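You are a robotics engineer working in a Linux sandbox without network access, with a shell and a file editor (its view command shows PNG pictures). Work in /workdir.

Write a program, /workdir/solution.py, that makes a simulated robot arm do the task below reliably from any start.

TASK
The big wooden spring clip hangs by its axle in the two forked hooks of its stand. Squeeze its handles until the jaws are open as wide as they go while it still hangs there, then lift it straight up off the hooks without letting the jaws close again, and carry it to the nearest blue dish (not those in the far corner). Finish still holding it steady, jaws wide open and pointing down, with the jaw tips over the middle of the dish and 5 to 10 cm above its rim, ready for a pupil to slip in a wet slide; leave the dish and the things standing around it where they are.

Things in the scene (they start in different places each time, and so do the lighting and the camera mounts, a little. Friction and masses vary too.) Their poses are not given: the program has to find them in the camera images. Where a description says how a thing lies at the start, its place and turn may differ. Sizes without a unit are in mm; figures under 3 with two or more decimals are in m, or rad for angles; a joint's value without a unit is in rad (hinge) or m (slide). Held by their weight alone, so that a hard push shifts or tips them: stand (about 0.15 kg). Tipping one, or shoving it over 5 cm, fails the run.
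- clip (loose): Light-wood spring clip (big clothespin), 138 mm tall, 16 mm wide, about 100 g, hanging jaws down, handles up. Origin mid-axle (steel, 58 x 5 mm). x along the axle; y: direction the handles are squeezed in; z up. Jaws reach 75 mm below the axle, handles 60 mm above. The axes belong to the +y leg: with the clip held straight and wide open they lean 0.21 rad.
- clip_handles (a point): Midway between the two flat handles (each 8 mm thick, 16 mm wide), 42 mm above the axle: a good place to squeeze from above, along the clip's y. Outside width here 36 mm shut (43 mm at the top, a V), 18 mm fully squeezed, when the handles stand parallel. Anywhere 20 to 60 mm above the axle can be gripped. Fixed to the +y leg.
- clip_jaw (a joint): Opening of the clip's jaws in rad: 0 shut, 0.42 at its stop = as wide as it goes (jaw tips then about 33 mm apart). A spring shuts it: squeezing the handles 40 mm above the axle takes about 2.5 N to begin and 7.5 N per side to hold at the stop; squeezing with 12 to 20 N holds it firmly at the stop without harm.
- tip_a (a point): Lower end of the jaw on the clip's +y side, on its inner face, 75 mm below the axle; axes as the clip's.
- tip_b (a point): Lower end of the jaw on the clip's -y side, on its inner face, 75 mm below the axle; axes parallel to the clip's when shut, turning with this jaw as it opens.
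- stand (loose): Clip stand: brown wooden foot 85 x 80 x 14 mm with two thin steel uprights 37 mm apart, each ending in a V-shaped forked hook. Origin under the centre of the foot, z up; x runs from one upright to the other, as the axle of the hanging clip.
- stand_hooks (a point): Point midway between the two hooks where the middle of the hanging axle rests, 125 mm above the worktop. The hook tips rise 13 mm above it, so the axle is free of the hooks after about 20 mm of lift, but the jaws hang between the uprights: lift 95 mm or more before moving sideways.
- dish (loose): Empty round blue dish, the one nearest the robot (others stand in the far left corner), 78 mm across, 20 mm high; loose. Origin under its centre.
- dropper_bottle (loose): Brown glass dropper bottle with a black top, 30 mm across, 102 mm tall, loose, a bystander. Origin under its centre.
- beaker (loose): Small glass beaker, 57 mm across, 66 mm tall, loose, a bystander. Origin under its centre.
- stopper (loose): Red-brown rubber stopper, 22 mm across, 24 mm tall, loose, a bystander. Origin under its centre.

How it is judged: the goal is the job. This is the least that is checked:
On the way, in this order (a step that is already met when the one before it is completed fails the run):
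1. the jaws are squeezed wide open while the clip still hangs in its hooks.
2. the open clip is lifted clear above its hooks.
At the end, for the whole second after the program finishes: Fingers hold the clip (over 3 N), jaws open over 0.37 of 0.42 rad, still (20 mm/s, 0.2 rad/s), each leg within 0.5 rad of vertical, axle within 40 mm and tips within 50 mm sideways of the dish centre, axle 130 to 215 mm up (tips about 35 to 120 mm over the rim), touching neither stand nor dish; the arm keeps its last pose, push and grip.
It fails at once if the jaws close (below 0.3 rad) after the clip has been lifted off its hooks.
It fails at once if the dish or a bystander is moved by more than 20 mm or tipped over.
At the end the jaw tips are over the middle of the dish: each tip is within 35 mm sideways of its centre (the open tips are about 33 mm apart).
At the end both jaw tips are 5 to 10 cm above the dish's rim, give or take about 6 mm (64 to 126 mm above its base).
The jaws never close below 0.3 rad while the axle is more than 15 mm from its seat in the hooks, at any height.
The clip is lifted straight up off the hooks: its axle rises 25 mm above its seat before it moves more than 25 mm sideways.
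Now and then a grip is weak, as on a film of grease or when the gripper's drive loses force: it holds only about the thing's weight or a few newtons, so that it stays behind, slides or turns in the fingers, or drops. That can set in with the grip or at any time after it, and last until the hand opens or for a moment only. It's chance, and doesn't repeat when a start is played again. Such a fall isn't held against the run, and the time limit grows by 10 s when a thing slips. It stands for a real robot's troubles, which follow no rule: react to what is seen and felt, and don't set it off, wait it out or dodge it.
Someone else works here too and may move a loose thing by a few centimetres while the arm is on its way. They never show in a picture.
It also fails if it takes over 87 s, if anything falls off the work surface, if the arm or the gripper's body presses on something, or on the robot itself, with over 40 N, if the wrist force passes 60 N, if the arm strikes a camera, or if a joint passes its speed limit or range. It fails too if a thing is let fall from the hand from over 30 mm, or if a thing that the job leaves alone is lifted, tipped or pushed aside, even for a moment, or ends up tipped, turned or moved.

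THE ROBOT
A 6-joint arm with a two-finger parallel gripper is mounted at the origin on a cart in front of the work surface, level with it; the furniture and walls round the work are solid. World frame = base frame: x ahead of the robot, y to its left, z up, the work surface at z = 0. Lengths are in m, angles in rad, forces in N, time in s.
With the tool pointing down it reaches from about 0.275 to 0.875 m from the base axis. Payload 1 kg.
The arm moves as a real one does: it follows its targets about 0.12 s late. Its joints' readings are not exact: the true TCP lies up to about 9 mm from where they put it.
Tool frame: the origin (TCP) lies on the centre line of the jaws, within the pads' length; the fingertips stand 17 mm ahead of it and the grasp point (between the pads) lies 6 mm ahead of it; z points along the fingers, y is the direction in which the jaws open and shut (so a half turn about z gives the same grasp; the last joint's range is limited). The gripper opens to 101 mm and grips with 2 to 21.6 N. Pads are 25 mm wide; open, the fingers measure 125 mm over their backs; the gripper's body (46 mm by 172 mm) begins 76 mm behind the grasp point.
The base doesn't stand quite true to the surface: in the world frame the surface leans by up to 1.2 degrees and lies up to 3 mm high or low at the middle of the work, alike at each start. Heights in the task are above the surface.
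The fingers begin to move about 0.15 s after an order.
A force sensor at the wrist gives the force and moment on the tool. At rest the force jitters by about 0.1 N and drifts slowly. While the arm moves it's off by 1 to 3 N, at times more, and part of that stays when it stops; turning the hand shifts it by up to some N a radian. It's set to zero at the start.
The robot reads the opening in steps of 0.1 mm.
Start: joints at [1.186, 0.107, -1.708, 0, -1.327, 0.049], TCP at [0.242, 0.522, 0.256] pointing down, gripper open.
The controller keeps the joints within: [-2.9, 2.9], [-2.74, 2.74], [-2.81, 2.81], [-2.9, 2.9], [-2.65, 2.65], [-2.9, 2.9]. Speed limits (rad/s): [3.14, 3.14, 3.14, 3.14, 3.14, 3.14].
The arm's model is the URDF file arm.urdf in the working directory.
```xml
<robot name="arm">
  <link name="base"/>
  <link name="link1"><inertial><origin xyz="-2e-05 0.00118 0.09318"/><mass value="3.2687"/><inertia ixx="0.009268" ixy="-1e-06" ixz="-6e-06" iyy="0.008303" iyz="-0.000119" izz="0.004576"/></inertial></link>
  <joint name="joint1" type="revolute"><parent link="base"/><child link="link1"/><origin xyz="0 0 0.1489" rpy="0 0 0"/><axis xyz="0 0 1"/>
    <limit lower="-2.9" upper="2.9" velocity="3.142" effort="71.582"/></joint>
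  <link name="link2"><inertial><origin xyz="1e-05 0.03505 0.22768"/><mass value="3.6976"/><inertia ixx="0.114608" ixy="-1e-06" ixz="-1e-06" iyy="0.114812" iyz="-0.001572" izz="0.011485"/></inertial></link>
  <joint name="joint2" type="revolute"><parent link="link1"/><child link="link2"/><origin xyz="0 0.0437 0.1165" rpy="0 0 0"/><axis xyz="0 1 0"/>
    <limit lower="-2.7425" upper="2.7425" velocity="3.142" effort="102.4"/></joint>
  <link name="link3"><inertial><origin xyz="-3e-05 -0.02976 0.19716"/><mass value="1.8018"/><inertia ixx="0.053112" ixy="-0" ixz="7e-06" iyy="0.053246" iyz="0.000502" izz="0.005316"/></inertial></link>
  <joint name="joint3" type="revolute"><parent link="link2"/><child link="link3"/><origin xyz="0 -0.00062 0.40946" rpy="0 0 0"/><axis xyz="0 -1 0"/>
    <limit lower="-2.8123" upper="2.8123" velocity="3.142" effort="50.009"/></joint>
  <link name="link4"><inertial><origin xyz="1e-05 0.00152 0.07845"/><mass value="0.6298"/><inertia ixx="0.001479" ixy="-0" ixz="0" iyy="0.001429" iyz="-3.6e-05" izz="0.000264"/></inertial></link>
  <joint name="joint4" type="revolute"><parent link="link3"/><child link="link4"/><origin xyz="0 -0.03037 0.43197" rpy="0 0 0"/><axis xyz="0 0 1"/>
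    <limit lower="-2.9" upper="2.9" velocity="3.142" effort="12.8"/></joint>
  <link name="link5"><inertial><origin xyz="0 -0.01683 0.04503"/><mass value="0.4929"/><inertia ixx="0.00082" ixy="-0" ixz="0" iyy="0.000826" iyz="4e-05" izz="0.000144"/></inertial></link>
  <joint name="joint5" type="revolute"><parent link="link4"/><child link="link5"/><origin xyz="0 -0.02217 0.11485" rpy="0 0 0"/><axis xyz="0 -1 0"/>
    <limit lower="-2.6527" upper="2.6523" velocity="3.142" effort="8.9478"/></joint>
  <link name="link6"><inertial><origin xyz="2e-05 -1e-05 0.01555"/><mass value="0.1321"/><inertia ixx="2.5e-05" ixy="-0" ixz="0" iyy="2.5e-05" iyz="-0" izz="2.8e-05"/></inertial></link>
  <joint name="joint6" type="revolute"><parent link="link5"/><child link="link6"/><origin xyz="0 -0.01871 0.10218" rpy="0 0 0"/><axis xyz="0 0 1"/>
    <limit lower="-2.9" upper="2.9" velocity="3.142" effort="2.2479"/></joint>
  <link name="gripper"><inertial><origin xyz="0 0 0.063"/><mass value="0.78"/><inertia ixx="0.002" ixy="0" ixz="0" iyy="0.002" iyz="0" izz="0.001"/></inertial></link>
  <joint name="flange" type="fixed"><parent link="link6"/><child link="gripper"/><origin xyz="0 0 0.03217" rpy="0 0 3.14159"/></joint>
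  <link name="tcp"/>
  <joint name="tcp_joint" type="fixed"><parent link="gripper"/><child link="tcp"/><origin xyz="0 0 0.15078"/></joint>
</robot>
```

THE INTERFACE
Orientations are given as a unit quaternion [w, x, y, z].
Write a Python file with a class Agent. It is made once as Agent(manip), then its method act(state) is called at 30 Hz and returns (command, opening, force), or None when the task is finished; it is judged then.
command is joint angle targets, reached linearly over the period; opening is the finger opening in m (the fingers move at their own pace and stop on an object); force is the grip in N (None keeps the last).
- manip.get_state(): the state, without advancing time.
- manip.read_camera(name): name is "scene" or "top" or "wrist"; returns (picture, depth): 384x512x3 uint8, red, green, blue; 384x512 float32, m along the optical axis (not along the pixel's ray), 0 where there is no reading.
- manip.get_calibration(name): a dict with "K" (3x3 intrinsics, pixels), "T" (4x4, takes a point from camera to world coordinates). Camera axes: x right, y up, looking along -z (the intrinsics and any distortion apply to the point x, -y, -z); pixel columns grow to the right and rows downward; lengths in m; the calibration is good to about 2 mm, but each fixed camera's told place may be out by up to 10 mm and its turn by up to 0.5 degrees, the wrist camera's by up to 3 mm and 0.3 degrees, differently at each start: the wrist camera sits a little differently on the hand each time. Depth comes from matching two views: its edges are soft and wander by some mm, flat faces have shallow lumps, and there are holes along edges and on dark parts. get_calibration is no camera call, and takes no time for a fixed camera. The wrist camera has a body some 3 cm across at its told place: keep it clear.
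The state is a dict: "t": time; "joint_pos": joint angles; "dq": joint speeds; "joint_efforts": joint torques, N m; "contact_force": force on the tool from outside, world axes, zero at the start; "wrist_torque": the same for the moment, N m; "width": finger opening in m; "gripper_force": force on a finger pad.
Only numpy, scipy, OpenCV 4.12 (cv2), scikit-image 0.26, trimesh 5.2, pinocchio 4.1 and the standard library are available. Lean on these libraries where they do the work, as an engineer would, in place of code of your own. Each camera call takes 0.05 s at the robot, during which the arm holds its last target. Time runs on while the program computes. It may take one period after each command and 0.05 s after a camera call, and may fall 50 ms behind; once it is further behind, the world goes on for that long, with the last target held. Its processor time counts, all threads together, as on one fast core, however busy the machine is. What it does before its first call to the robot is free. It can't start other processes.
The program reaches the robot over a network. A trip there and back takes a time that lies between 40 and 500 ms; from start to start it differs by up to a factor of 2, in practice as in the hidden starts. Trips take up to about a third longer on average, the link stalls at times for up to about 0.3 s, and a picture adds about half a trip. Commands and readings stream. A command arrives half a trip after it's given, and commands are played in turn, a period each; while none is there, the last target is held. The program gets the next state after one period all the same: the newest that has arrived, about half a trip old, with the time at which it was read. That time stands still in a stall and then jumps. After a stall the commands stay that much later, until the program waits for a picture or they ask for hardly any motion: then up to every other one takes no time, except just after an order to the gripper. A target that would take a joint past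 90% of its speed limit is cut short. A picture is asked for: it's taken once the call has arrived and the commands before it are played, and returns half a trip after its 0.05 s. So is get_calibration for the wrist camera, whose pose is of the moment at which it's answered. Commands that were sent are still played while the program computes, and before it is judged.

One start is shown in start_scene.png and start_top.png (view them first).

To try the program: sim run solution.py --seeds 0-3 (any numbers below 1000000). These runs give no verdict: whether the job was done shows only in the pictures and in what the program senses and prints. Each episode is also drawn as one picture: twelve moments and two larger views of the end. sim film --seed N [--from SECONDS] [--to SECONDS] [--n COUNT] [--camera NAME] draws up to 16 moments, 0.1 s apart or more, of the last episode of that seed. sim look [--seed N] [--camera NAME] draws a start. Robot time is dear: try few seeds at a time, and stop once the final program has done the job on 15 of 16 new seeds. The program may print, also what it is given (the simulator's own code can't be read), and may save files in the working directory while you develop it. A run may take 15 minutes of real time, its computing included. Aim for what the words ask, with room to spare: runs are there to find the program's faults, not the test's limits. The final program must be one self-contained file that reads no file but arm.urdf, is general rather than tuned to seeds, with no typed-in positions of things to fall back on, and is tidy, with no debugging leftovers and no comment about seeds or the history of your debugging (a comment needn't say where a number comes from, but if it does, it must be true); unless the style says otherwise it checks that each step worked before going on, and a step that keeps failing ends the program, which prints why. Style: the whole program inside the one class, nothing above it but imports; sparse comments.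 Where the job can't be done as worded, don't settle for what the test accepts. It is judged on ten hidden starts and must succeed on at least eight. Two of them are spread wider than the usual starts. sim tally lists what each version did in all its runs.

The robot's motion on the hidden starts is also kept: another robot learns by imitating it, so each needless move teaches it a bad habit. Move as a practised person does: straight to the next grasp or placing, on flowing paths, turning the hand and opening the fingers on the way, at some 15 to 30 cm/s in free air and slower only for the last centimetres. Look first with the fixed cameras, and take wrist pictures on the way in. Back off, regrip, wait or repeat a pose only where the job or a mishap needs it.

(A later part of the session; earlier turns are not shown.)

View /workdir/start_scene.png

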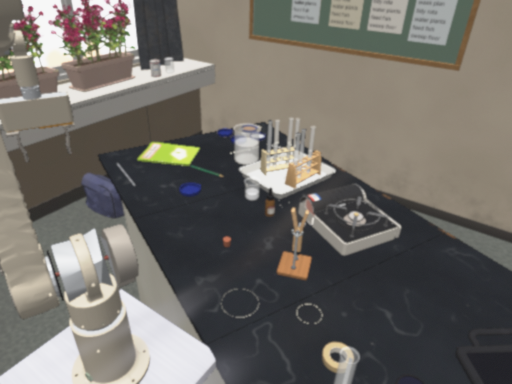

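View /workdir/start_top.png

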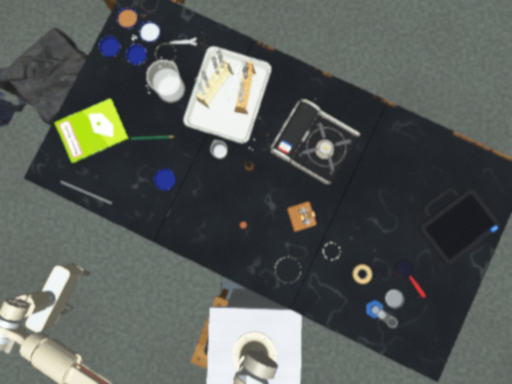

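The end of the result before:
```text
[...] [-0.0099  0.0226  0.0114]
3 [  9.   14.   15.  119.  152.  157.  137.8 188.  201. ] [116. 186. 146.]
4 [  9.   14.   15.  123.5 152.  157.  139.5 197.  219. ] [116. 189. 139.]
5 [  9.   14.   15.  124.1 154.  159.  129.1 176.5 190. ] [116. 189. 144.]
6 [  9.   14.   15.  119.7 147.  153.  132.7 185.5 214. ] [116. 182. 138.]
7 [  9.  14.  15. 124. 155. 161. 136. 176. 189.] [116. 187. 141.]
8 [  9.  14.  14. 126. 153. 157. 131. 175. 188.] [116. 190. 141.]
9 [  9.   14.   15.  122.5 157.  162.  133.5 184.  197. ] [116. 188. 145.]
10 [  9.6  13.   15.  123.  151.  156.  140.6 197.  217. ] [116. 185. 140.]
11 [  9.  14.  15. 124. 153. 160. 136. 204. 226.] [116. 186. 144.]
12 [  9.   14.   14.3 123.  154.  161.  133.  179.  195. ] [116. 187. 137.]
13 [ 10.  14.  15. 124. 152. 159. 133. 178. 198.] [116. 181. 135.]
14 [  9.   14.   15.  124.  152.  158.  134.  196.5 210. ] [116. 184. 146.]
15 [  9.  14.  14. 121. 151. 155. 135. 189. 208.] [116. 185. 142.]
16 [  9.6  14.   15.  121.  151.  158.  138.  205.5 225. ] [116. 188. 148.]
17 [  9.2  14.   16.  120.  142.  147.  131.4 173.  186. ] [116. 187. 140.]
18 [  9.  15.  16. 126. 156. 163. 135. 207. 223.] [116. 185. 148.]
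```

```bash
cd /workdir; cat > probe2.py <<'E'
import numpy as np, pickle, os, cv2, pinocchio as pin
from scipy.spatial.transform import Rotation
class Agent:
    def __init__(s, m):
        s.m=m; s.model=pin.buildModelFromUrdf('arm.urdf'); s.data=s.model.createData(); s.f=s.model.getFrameId('tcp')
        s.g=s.run(); s.log=[]; s.pics=[]; s.w=.1; s.F=18
    def fk(s,q):
        pin.framesForwardKinematics(s.model,s.data,q); return s.data.oMf[s.f].homogeneous.copy()
    def ik(s,p,yaw):
        R=Rotation.from_euler('xz',[np.pi,yaw]).as_matrix(); q=s.q.copy()
        for i in range(20):
            T=s.fk(q); e=np.r_[p-T[:3,3],pin.log3(R@T[:3,:3].T)]
            if abs(e).max()<1e-6: break
            q+=np.linalg.solve(pin.computeFrameJacobian(s.model,s.data,q,s.f,pin.LOCAL_WORLD_ALIGNED),e)
        return q
    def act(s, st):
        s.st=st
        try: next(s.g)
        except StopIteration:
            pickle.dump((s.log,s.pics),open('d/r%d.pkl'%len([f for f in os.listdir('d') if f.startswith('r')]),'wb')); return None
        s.log.append((st,s.q.copy(),s.w))
        return s.q,s.w,s.F
    def pic(s,c):
        t0=s.m.get_state()['t'];im,d=s.m.read_camera(c); st=s.m.get_state(); cal=s.m.get_calibration(c); st2=s.m.get_state()
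        s.pics.append((c,im,d,cal,st,st2,s.q.copy()));print(c,t0,st['t'],st2['t']);return im,d,cal
    def move(s,p,yaw,T,hold=8):
        p0,y0=s.p,s.yaw;n=int(T*30)
        for i in range(1,n+1):
            u=i/n;u=u**3*(10-15*u+6*u*u);s.p=p0+(p-p0)*u;s.yaw=y0+(yaw-y0)*u;s.q=s.ik(s.p,s.yaw);yield
        for i in range(hold): yield
    def run(s):
        s.q=s.st['joint_pos'].copy();T=s.fk(s.q);s.p=T[:3,3];s.yaw=np.arctan2(T[1,0],T[0,0])
        im,d,c=s.pic('top');s.pic('scene');s.pic('wrist')
        hsv=cv2.cvtColor(im,cv2.COLOR_RGB2HSV)
        def onp(uv,z):
            K,T=c['K'],c['T'];r=np.c_[(uv[:,0]-K[0,2])/K[0,0],-(uv[:,1]-K[1,2])/K[1,1],-np.ones(len(uv))]@T[:3,:3].T
            return T[:3,3]+r*((z-T[2,3])/r[:,2])[:,None]
        m=cv2.inRange(hsv,(8,110,110),(20,255,255));best=[]
        for ct in cv2.findContours(m,cv2.RETR_EXTERNAL,cv2.CHAIN_APPROX_NONE)[0]:
            p=onp(ct[:,0].astype(float),.014);r=cv2.minAreaRect(p[:,:2].astype('f4'))
            if .07<min(r[1]) and max(r[1])<.11 and np.hypot(*r[0])<.75 and r[0][0]>.25: best.append(r)
        print(best);r=best[0];yaw=np.radians((r[2]+24+45)%90-45-24);xy=np.array(r[0])
        yield from s.move(np.r_[xy,.29],yaw,2.5);s.pic('wrist')
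        yield from s.move(np.r_[xy,.25],yaw,.7);s.pic('wrist')
        yield from s.move(np.r_[xy,.22],yaw,.7);s.pic('wrist')
        yield from s.move(np.r_[xy,.172],yaw,.9);s.pic('wrist');s.pic('scene')
        s.w=0
        for i in range(60): yield
        s.pic('wrist');s.pic('scene')
        yield from s.move(np.r_[xy,.29],yaw,1.5);s.pic('wrist');s.pic('scene')
        m=cv2.inRange(hsv,(108,140,80),(124,255,255))
        cs=[onp(ct[:,0].astype(float),.01).mean(0) for ct in cv2.findContours(m,cv2.RETR_EXTERNAL,cv2.CHAIN_APPROX_NONE)[0] if len(ct)>40]
        xy=min(cs,key=np.linalg.norm)[:2];print(cs)
        yield from s.move(np.r_[xy,.29],yaw,1.8);s.pic('wrist')
        yield from s.move(np.r_[xy,.215],yaw,1.);s.pic('wrist');s.pic('scene');s.pic('top')
E
sim run probe2.py --seeds 1; ls pics
```

```text
seed 1: ran (29.14 s)
  peaks (forces smoothed over 0.04 s; joint_speed as a share of its limit): {'wrist_N': 4.48, 'joint_speed': 0.44}
  printed:
    top 0.0 0.4583 0.4583
    scene 0.4583 1.025 1.025
    wrist 1.025 1.8333 2.2833
    [((0.3930969536304474, -0.14031082391738892), (0.08861017227172852, 0.08301019668579102), 30.76525115966797)]
    wrist 5.05 5.7 6.0917
    wrist 7.0417 7.7417 8.15
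    wrist 9.0833 9.8 10.2083
    wrist 11.3 12.1583 12.5417
    scene 12.5417 13.2167 13.2167
    wrist 15.2333 15.9 16.3667
    scene 16.3667 17.0417 17.0417
    wrist 18.8417 19.5167 19.95
    scene 19.95 20.6833 20.6833
    [array([0.53345615, 0.34815765, 0.01      ]), array([1.03507374, 0.47186868, 0.01      ]), array([1.06464212, 0.57103712, 0.01      ])]
    wrist 22.75 23.4417 23.85
    wrist 25.0667 25.8083 26.2083
    scene 26.2083 26.9333 26.9333
    top 26.9333 27.6417 27.6417
seed 1 drawn, picture: /workdir/pics/film_2_1.png
1 run
film_2_1.png
look_1.png
look_10.png
look_11.png
look_12.png
look_13.png
look_14.png
look_15.png
look_16.png
look_17.png
look_18.png
look_2.png
look_3.png
look_4.png
look_5.png
look_6.png
look_7.png
look_8.png
look_9.png
```

```bash
cd /workdir; cat > t2.py <<'E'
import pickle,numpy as np,cv2,v,pinocchio as pin
np.set_printoptions(precision=4,suppress=True,linewidth=200)
log,pics=pickle.load(open('d/r0.pkl','rb'))
m=pin.buildModelFromUrdf('arm.urdf');D=m.createData();f=m.getFrameId('tcp')
def fk(q): pin.framesForwardKinematics(m,D,q);return D.oMf[f].homogeneous.copy()
W=[p for p in pics if p[0]=='wrist']
for c,im,d,cal,st,st2,q in W:
    M=np.linalg.inv(fk(st2['joint_pos']))@cal['T'];print(M[:3,3],pin.log3(M[:3,:3]),st['joint_pos']-q,fk(st['joint_pos'])[:3,3]-fk(q)[:3,3],abs(st['joint_pos']-st2['joint_pos']).max())
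for st,q,w in log[150:420:3]: print(round(st['t'],2),fk(q)[:3,3],fk(st['joint_pos'])[:3,3],w,round(st['width'],4),round(st['gripper_force'],2),st['contact_force'].round(2),st['wrist_torque'].round(3))
ims=[v.show(*p[1:4],sc=1) for p in W[1:]]
cv2.imwrite('a.png',np.vstack([np.hstack(ims[i:i+2]) for i in range(0,8,2)]))
E
python t2.py
```

View /workdir/a.png

View /workdir/pics/film_2_1.png

```text
[ 0.0716  0.0094 -0.131 ] [2.0747 2.0751 0.2862] [ 0.0001  0.0001 -0.0002  0.0001 -0.0001  0.    ] [-0.0001 -0.0001 -0.0002] 2.0954107229527452e-05
[ 0.0716  0.0094 -0.131 ] [2.0747 2.0751 0.2862] [ 0.0005 -0.0002 -0.0002  0.     -0.0001  0.    ] [-0.      0.0002 -0.    ] 0.00044725198423939405
[ 0.0716  0.0094 -0.131 ] [2.0747 2.0751 0.2862] [-0.      0.0001  0.0002  0.      0.      0.    ] [ 0.0001 -0.      0.0001] 0.00014776305799735212
[ 0.0716  0.0094 -0.131 ] [2.0747 2.0751 0.2862] [-0.      0.0001  0.0001 -0.      0.      0.    ] [ 0.0001 -0.      0.    ] 4.447060115886359e-05
[ 0.0716  0.0094 -0.131 ] [2.0747 2.0751 0.2862] [-0.     -0.0001  0.0001 -0.      0.0001 -0.    ] [ 0.0001 -0.      0.0001] 8.854518795997635e-05
[ 0.0716  0.0094 -0.131 ] [2.0747 2.0751 0.2862] [ 0.     -0.      0.0001  0.0004 -0.     -0.0003] [0.0001 0.0001 0.    ] 1.2305040624660535e-05
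[ 0.0716  0.0094 -0.131 ] [2.0747 2.0751 0.2862] [-0.      0.0001 -0.0002  0.     -0.     -0.    ] [-0.0001  0.     -0.0002] 0.00021066568013372589
[ 0.0716  0.0094 -0.131 ] [2.0747 2.0751 0.2862] [-0.0001 -0.0001 -0.0001 -0.0002 -0.0004  0.0001] [-0.0001 -0.0002 -0.    ] 0.00026520981917776965
[ 0.0716  0.0094 -0.131 ] [2.0747 2.0751 0.2862] [-0.0001 -0.0002  0.0001  0.      0.     -0.    ] [ 0.0001 -0.      0.0002] 0.00018221944890345343
10.51 [ 0.3931 -0.1403  0.2072] [ 0.3931 -0.1403  0.22  ] 0.1 0.1 0.0 [-3.43  1.66  0.01] [-0.017  0.029 -0.046]
10.59 [ 0.3931 -0.1403  0.1977] [ 0.3931 -0.1403  0.22  ] 0.1 0.1 0.0 [-3.63  1.66 -0.11] [-0.01   0.031 -0.052]
10.69 [ 0.3931 -0.1403  0.1879] [ 0.3931 -0.1403  0.22  ] 0.1 0.1 0.0 [-3.53  1.6  -0.09] [-0.02   0.028 -0.051]
10.78 [ 0.3931 -0.1403  0.1796] [ 0.3931 -0.1403  0.22  ] 0.1 0.1 0.0 [-3.6   1.66 -0.15] [-0.02   0.031 -0.049]
10.87 [ 0.3931 -0.1403  0.1743] [ 0.3933 -0.1404  0.2195] 0.1 0.1 0.0 [-3.86  1.76  0.17] [-0.008  0.021 -0.039]
11.03 [ 0.3931 -0.1403  0.1722] [ 0.3935 -0.1405  0.2128] 0.1 0.1 0.0 [-3.94  1.47  0.41] [-0.004  0.023 -0.039]
11.12 [ 0.3931 -0.1403  0.172 ] [ 0.3932 -0.1404  0.2044] 0.1 0.1 0.0 [-3.46  1.74 -0.11] [-0.016  0.043 -0.034]
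11.22 [ 0.3931 -0.1403  0.172 ] [ 0.3929 -0.1403  0.1944] 0.1 0.1 0.0 [-3.62  2.04  0.02] [-0.011  0.038 -0.047]
11.3 [ 0.3931 -0.1403  0.172 ] [ 0.3927 -0.1402  0.1871] 0.1 0.1 0.0 [-3.86  2.12 -0.08] [-0.017  0.037 -0.044]
13.25 [ 0.3931 -0.1403  0.172 ] [ 0.3931 -0.1403  0.172 ] 0 0.1 0.0 [-3.57  1.53 -0.01] [-0.     0.041 -0.051]
13.35 [ 0.3931 -0.1403  0.172 ] [ 0.3931 -0.1403  0.172 ] 0 0.1 0.0 [-3.49  1.65  0.03] [-0.013  0.034 -0.052]
13.46 [ 0.3931 -0.1403  0.172 ] [ 0.3931 -0.1403  0.172 ] 0 0.1 0.0 [-3.44  1.6  -0.04] [-0.005  0.032 -0.053]
13.57 [ 0.3931 -0.1403  0.172 ] [ 0.3931 -0.1403  0.172 ] 0 0.1 0.0 [-3.55  1.52  0.01] [-0.008  0.034 -0.057]
13.66 [ 0.3931 -0.1403  0.172 ] [ 0.3931 -0.1403  0.172 ] 0 0.1 0.0 [-3.62  1.59 -0.04] [-0.02   0.018 -0.036]
13.72 [ 0.3931 -0.1403  0.172 ] [ 0.3931 -0.1403  0.172 ] 0 0.1 0.0 [-3.59  1.59 -0.11] [-0.009  0.025 -0.047]
13.83 [ 0.3931 -0.1403  0.172 ] [ 0.3931 -0.1403  0.172 ] 0 0.0977 0.0 [-3.49  1.43 -0.07] [-0.005  0.032 -0.053]
13.97 [ 0.3931 -0.1403  0.172 ] [ 0.3931 -0.1403  0.172 ] 0 0.081 0.0 [-3.7   1.47 -0.2 ] [-0.01   0.028 -0.056]
14.06 [ 0.3931 -0.1403  0.172 ] [ 0.3931 -0.1403  0.172 ] 0 0.0681 0.0 [-3.49  1.61 -0.24] [-0.004  0.028 -0.036]
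14.16 [ 0.3931 -0.1403  0.172 ] [ 0.3931 -0.1403  0.172 ] 0 0.0538 0.0 [-3.57  1.62  0.  ] [-0.014  0.028 -0.039]
14.27 [ 0.3931 -0.1403  0.172 ] [ 0.3931 -0.1403  0.172 ] 0 0.0383 0.0 [-3.54  1.52 -0.12] [-0.03   0.042 -0.05 ]
14.37 [ 0.3931 -0.1403  0.172 ] [ 0.3931 -0.1403  0.172 ] 0 0.024 0.0 [-3.62  1.56 -0.17] [-0.013  0.029 -0.047]
14.47 [ 0.3931 -0.1403  0.172 ] [ 0.3931 -0.1402  0.172 ] 0 0.0159 17.97 [-3.84  2.14 -0.09] [-0.006  0.038 -0.045]
14.57 [ 0.3931 -0.1403  0.172 ] [ 0.3932 -0.1402  0.1721] 0 0.0159 17.97 [-3.88  1.77  0.11] [-0.005  0.039 -0.044]
14.65 [ 0.3931 -0.1403  0.172 ] [ 0.3932 -0.1402  0.1721] 0 0.0159 17.97 [-3.6   1.63  0.21] [ 0.024  0.019 -0.038]
14.73 [ 0.3931 -0.1403  0.172 ] [ 0.3932 -0.1402  0.1721] 0 0.0159 17.97 [-3.72  1.99  0.19] [ 0.039  0.019 -0.036]
14.83 [ 0.3931 -0.1403  0.172 ] [ 0.3932 -0.1402  0.1721] 0 0.0159 17.97 [-3.58  1.86  0.22] [ 0.029  0.032 -0.05 ]
14.95 [ 0.3931 -0.1403  0.172 ] [ 0.3932 -0.1402  0.172 ] 0 0.0159 17.97 [-3.56  1.83  0.19] [ 0.043  0.029 -0.038]
15.07 [ 0.3931 -0.1403  0.172 ] [ 0.3932 -0.1402  0.172 ] 0 0.0159 17.97 [-3.6   1.92  0.24] [ 0.041  0.026 -0.041]
15.17 [ 0.3931 -0.1403  0.172 ] [ 0.3932 -0.1402  0.1721] 0 0.0159 17.97 [-3.69  1.88  0.2 ] [ 0.041  0.013 -0.044]
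17.07 [ 0.3931 -0.1403  0.1721] [ 0.3932 -0.1402  0.172 ] 0 0.0159 17.97 [-3.6   1.68  0.01] [ 0.046  0.02  -0.037]
17.18 [ 0.3931 -0.1403  0.1734] [ 0.3932 -0.1402  0.172 ] 0 0.0159 17.97 [-3.64  1.84  0.  ] [ 0.037  0.019 -0.045]
17.33 [ 0.3931 -0.1403  0.177 ] [ 0.3932 -0.1402  0.172 ] 0 0.0159 17.97 [-3.82  1.87  0.07] [ 0.033  0.026 -0.041]
17.44 [ 0.3931 -0.1403  0.1835] [ 0.3932 -0.1402  0.1721] 0 0.0159 17.97 [-3.62  1.81  0.18] [ 0.027  0.024 -0.051]
17.52 [ 0.3931 -0.1403  0.193 ] [ 0.3932 -0.1402  0.172 ] 0 0.0159 17.97 [-3.56  1.79  0.12] [ 0.025  0.022 -0.041]
17.64 [ 0.3931 -0.1403  0.205 ] [ 0.3932 -0.1402  0.172 ] 0 0.0159 17.97 [-3.59  1.83  0.07] [ 0.039  0.023 -0.039]
17.73 [ 0.3931 -0.1403  0.2188] [ 0.3931 -0.1402  0.1721] 0 0.0159 17.97 [-3.21  1.77 -0.15] [ 0.001 -0.051 -0.035]
17.82 [ 0.3931 -0.1403  0.2335] [ 0.3924 -0.1402  0.1724] 0 0.0159 17.97 [-3.3   1.23 -1.05] [-0.086 -0.046 -0.06 ]
17.92 [ 0.3931 -0.1403  0.2479] [ 0.3917 -0.1398  0.1731] 0 0.0159 17.97 [-2.83  1.61 -1.65] [-0.034 -0.018 -0.049]
18.03 [ 0.3931 -0.1403  0.2612] [ 0.3913 -0.1396  0.1788] 0 0.0159 17.97 [-3.52  2.07 -1.89] [ 0.028  0.059 -0.043]
18.13 [ 0.3931 -0.1403  0.2725] [ 0.3924 -0.1399  0.1886] 0 0.0159 17.97 [-3.47  2.15 -1.5 ] [ 0.028  0.038 -0.045]
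18.23 [ 0.3931 -0.1403  0.281 ] [ 0.3927 -0.1401  0.1991] 0 0.0159 17.97 [-3.75  1.53 -1.13] [ 0.002  0.04  -0.053]
18.32 [ 0.3931 -0.1403  0.2865] [ 0.3929 -0.1402  0.2124] 0 0.0159 17.97 [-3.15  2.07 -1.42] [ 0.017  0.035 -0.048]
18.45 [ 0.3931 -0.1403  0.2893] [ 0.3932 -0.1403  0.2307] 0 0.0159 17.97 [-3.86  2.03 -1.14] [ 0.018  0.045 -0.059]
18.52 [ 0.3931 -0.1403  0.29  ] [ 0.3933 -0.1404  0.2416] 0 0.0159 17.97 [-4.    1.79 -0.63] [ 0.007  0.045 -0.054]
18.61 [ 0.3931 -0.1403  0.29  ] [ 0.3933 -0.1404  0.2533] 0 0.0159 17.97 [-3.46  2.13 -1.06] [ 0.026  0.047 -0.052]
18.75 [ 0.3931 -0.1403  0.29  ] [ 0.3934 -0.1404  0.2703] 0 0.0159 17.97 [-3.64  1.5  -0.38] [ 0.024  0.037 -0.036]
18.81 [ 0.3931 -0.1403  0.29  ] [ 0.3933 -0.1404  0.2759] 0 0.0159 17.97 [-3.47  1.62 -1.02] [ 0.01   0.04  -0.035]
20.75 [ 0.3933 -0.1395  0.29  ] [ 0.3931 -0.1403  0.29  ] 0 0.0159 17.97 [-3.5   1.41 -1.45] [-0.001  0.038 -0.053]
20.85 [ 0.3947 -0.1347  0.29  ] [ 0.3931 -0.1403  0.29  ] 0 0.0159 17.97 [-3.58  1.48 -1.39] [ 0.021  0.037 -0.041]
20.96 [ 0.3981 -0.123   0.29  ] [ 0.3931 -0.1403  0.29  ] 0 0.0159 17.97 [-3.52  1.53 -1.49] [ 0.002  0.039 -0.037]
21.07 [ 0.4038 -0.103   0.29  ] [ 0.3931 -0.1403  0.29  ] 0 0.0159 17.97 [-3.54  1.62 -1.29] [ 0.011  0.036 -0.049]
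21.16 [ 0.412  -0.0744  0.29  ] [ 0.3931 -0.1403  0.29  ] 0 0.0159 17.97 [-3.54  1.42 -1.37] [ 0.022  0.038 -0.051]
21.26 [ 0.4226 -0.0378  0.29  ] [ 0.3931 -0.1403  0.29  ] 0 0.0159 17.97 [-3.61  1.34 -1.45] [-0.006  0.051 -0.043]
21.37 [0.435  0.0055 0.29  ] [ 0.3941 -0.1375  0.2902] 0 0.0159 17.97 [-3.64  0.78 -1.29] [-0.033  0.055 -0.05 ]
21.43 [0.4488 0.0535 0.29  ] [ 0.3954 -0.1335  0.2904] 0 0.0159 17.97 [-3.66  0.7  -1.14] [-0.053  0.06  -0.064]
21.52 [0.4633 0.1039 0.29  ] [ 0.3995 -0.1207  0.2909] 0 0.0159 17.97 [-4.3   0.75 -1.37] [-0.061  0.061 -0.041]
21.6 [0.4778 0.1544 0.29  ] [ 0.4038 -0.1058  0.2909] 0 0.0159 17.97 [-4.83 -0.07 -1.31] [-0.078  0.052 -0.047]
21.74 [0.4916 0.2024 0.29  ] [ 0.4144 -0.0669  0.2904] 0 0.0159 17.97 [-3.54  0.85 -0.83] [ 0.046  0.002 -0.036]
21.84 [0.504  0.2456 0.29  ] [ 0.4244 -0.0328  0.2907] 0 0.0159 17.97 [-3.18  0.61 -0.55] [ 0.     0.031 -0.054]
21.94 [0.5145 0.2822 0.29  ] [0.4369 0.0099 0.2908] 0 0.0159 17.97 [-3.41  0.67 -1.64] [-0.079  0.082 -0.053]
21.99 [0.5227 0.3108 0.29  ] [0.4439 0.0339 0.2908] 0 0.0159 17.97 [-4.18  0.8  -0.68] [ 0.002  0.053 -0.034]
22.14 [0.5285 0.3308 0.29  ] [0.4655 0.1086 0.2905] 0 0.0159 17.97 [-2.65  2.48 -2.02] [ 0.038  0.041 -0.038]
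22.26 [0.5318 0.3425 0.29  ] [0.4821 0.167  0.2898] 0 0.0159 17.97 [-1.91  2.45 -0.75] [ 0.05   0.041 -0.041]
22.35 [0.5332 0.3474 0.29  ] [0.4943 0.2103 0.2891] 0 0.0159 17.97 [-4.16  1.13 -0.57] [ 0.067  0.019 -0.058]
22.45 [0.5335 0.3482 0.29  ] [0.5063 0.2527 0.2881] 0 0.0159 17.97 [-2.61  2.07 -0.98] [ 0.093  0.003 -0.055]
22.52 [0.5335 0.3482 0.29  ] [0.5138 0.28   0.2871] 0 0.0159 17.97 [-2.96  3.25 -0.32] [ 0.196 -0.01  -0.04 ]
22.67 [0.5335 0.3482 0.29  ] [0.5191 0.3003 0.2866] 0 0.0159 17.97 [-4.42 -2.87 -0.47] [-0.329  0.149 -0.058]
22.75 [0.5335 0.3482 0.29  ] [0.5258 0.3219 0.2872] 0 0.0159 17.97 [-2.62  2.72 -0.94] [ 0.184 -0.013 -0.043]
23.95 [0.5335 0.3482 0.2886] [0.5335 0.348  0.29  ] 0 0.0159 17.97 [-3.44  1.96 -1.25] [ 0.031  0.045 -0.047]
24.04 [0.5335 0.3482 0.2835] [0.5335 0.348  0.29  ] 0 0.0159 17.97 [-3.47  1.8  -1.32] [ 0.031  0.039 -0.031]
24.05 [0.5335 0.3482 0.2743] [0.5335 0.348  0.29  ] 0 0.0159 17.97 [-3.57  1.69 -1.3 ] [ 0.026  0.034 -0.039]
24.15 [0.5335 0.3482 0.2618] [0.5335 0.3481 0.29  ] 0 0.0159 17.97 [-3.46  1.66 -1.34] [ 0.018  0.034 -0.041]
24.32 [0.5335 0.3482 0.2478] [0.5335 0.3481 0.29  ] 0 0.0159 17.97 [-3.45  1.84 -1.11] [ 0.02   0.046 -0.042]
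24.43 [0.5335 0.3482 0.2346] [0.5337 0.3482 0.29  ] 0 0.0159 17.97 [-3.45  1.5  -1.37] [ 0.012  0.056 -0.055]
24.55 [0.5335 0.3482 0.2241] [0.5345 0.3488 0.2887] 0 0.0159 17.97 [-3.41  1.58 -0.79] [ 0.021  0.039 -0.04 ]
24.6 [0.5335 0.3482 0.2177] [0.5346 0.3489 0.286 ] 0 0.0159 17.97 [-3.74  1.72 -0.61] [ 0.022  0.031 -0.042]
24.73 [0.5335 0.3482 0.2152] [0.5336 0.3482 0.2742] 0 0.0159 17.97 [-3.08  1.98 -1.14] [-0.008  0.067 -0.05 ]
24.83 [0.5335 0.3482 0.215 ] [0.5341 0.3485 0.2634] 0 0.0159 17.97 [-3.4   2.11 -0.95] [ 0.036  0.028 -0.057]
24.93 [0.5335 0.3482 0.215 ] [0.5335 0.3481 0.2495] 0 0.0159 17.97 [-3.32  1.7  -1.45] [ 0.02   0.033 -0.05 ]
25.0 [0.5335 0.3482 0.215 ] [0.533  0.3478 0.2382] 0 0.0159 17.97 [-2.97  1.25 -1.8 ] [ 0.004  0.05  -0.041]
```

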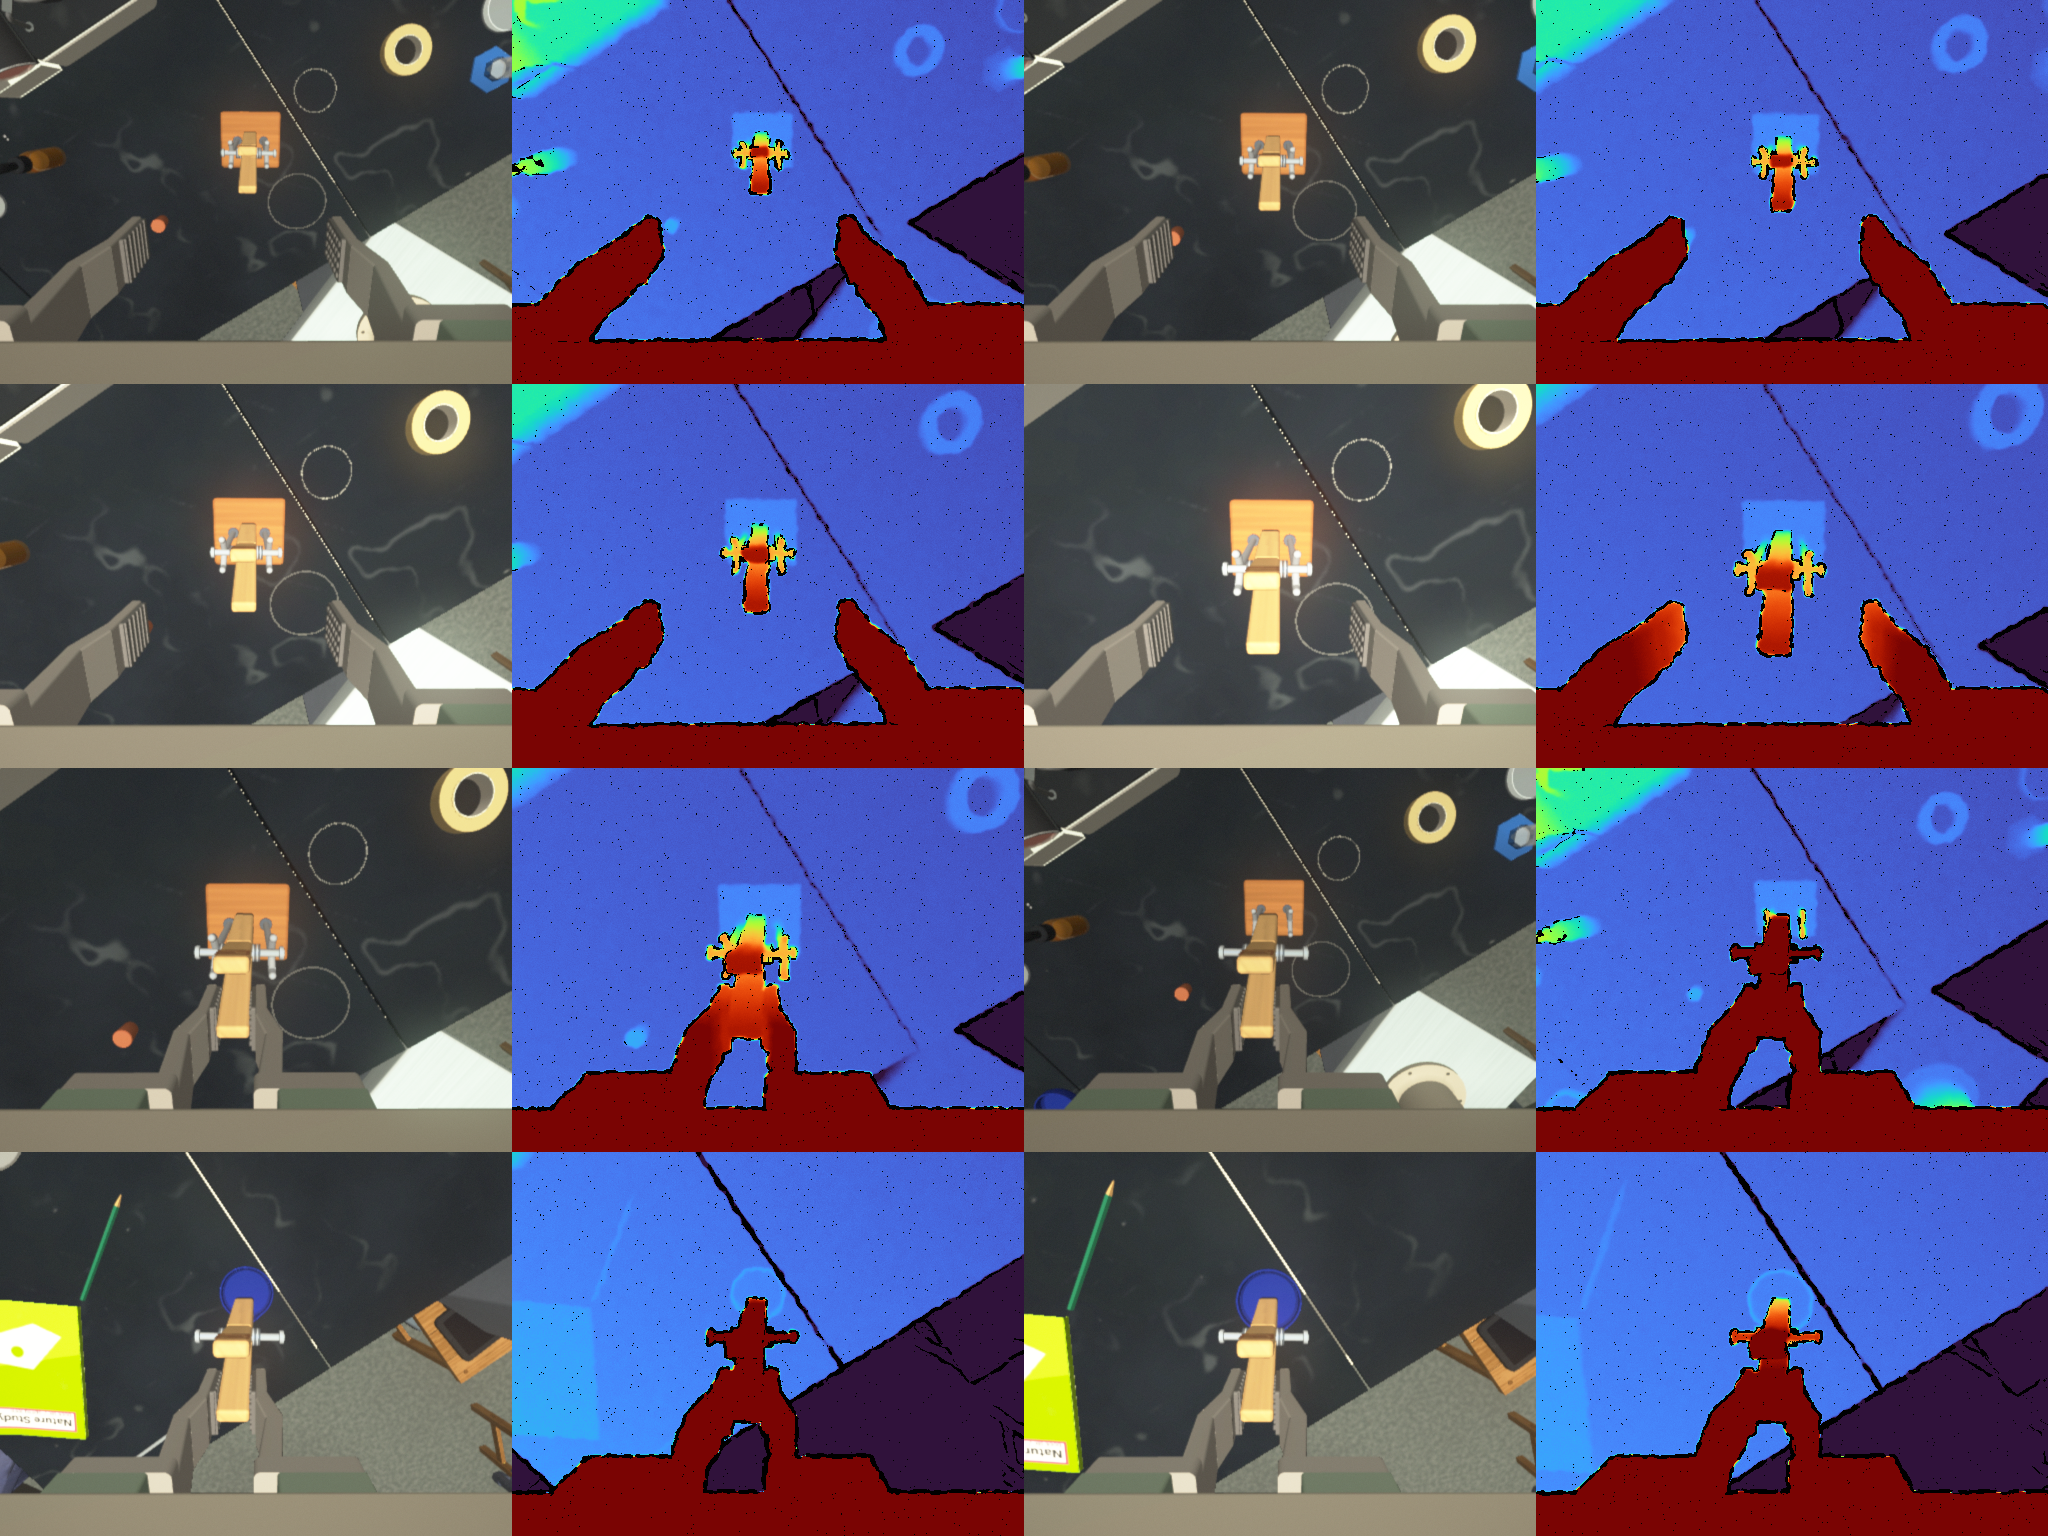

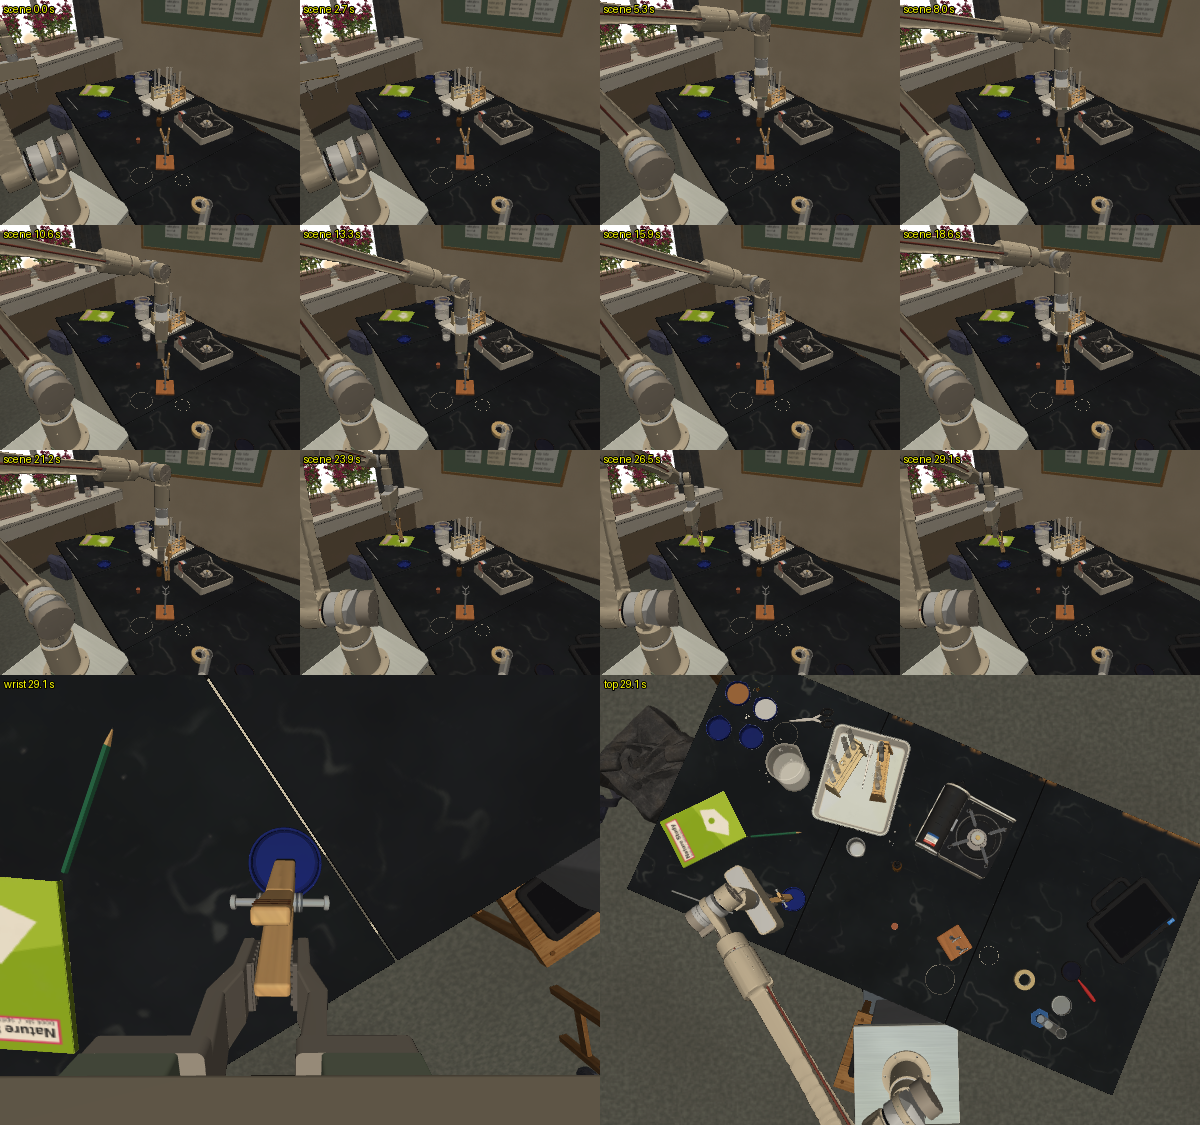

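```bash
cd /workdir; cat > t3.py <<'E'
import pickle,numpy as np,cv2,v,pinocchio as pin
import matplotlib; matplotlib.use('Agg'); import matplotlib.pyplot as plt
E
python t3.py; cat > t3.py <<'E'
import pickle,numpy as np,cv2,v,pinocchio as pin
np.set_printoptions(precision=4,suppress=True,linewidth=200)
log,pics=pickle.load(open('d/r0.pkl','rb'))
m=pin.buildModelFromUrdf('arm.urdf');D=m.createData();f=m.getFrameId('tcp')
def fk(q): pin.framesForwardKinematics(m,D,q);return D.oMf[f].homogeneous.copy()
W=[p for p in pics if p[0]=='wrist']
rows=[]
for c,im,d,cal,st,st2,q in [W[2],W[4],W[6]]:
    T=fk(st2['joint_pos']);P=(v.cloud(im,d,cal)-T[:3,3])@T[:3,:3]
    Z=v.cloud(im,d,cal);ok=(d>0)&(abs(Z[...,2])<.015)&(np.hypot(P[...,0],P[...,1])<.2);p=Z[ok]
    print(np.linalg.lstsq(np.c_[p[:,:2]-T[:2,3],np.ones(len(p))],p[:,2],rcond=None)[0])
    ok=(d>0)&(abs(P[...,0])<.075)&(abs(P[...,1])<.075)&(P[...,2]>-.05)&(P[...,2]<.27);p=P[ok];col=im[ok][:,::-1]
    r=[]
    for a,b,o in[(0,2,.04),(1,2,.04),(1,0,.1)]:
        I=np.full((620,600,3),255,'u1')
        for k in range(-8,20): 
            cv2.line(I,(300+k*40,0),(300+k*40,900),(220,220,220) if k else (0,0,255));cv2.line(I,(0,int(o*4000)+k*40),(600,int(o*4000)+k*40),(220,220,220) if k else (0,0,255))
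        for x,cc in sorted(zip(p.tolist(),col.tolist()),key=lambda t:-t[0][2]):
            if b==0 and x[2]>.11: continue
            cv2.circle(I,(int(300+x[a]*4000),int((o+x[b])*4000)),1,cc,-1)
        r.append(I)
    rows.append(np.hstack(r))
cv2.imwrite('a.png',np.vstack(rows))
cv2.imwrite('b.png',np.vstack([v.show(*W[2][1:4],(180,100,140,130),5),v.show(*W[4][1:4],(110,190,280,130),2.5)]))
E
python t3.py
```

View /workdir/a.png

View /workdir/b.png

```text
[0.0022 0.014  0.0039]
[0.0017 0.0143 0.0032]
[0.0034 0.014  0.0047]
Traceback (most recent call last):
  File "/workdir/t3.py", line 2, in <module>
    import matplotlib; matplotlib.use('Agg'); import matplotlib.pyplot as plt
    ^^^^^^^^^^^^^^^^^
ModuleNotFoundError: No module named 'matplotlib'
```

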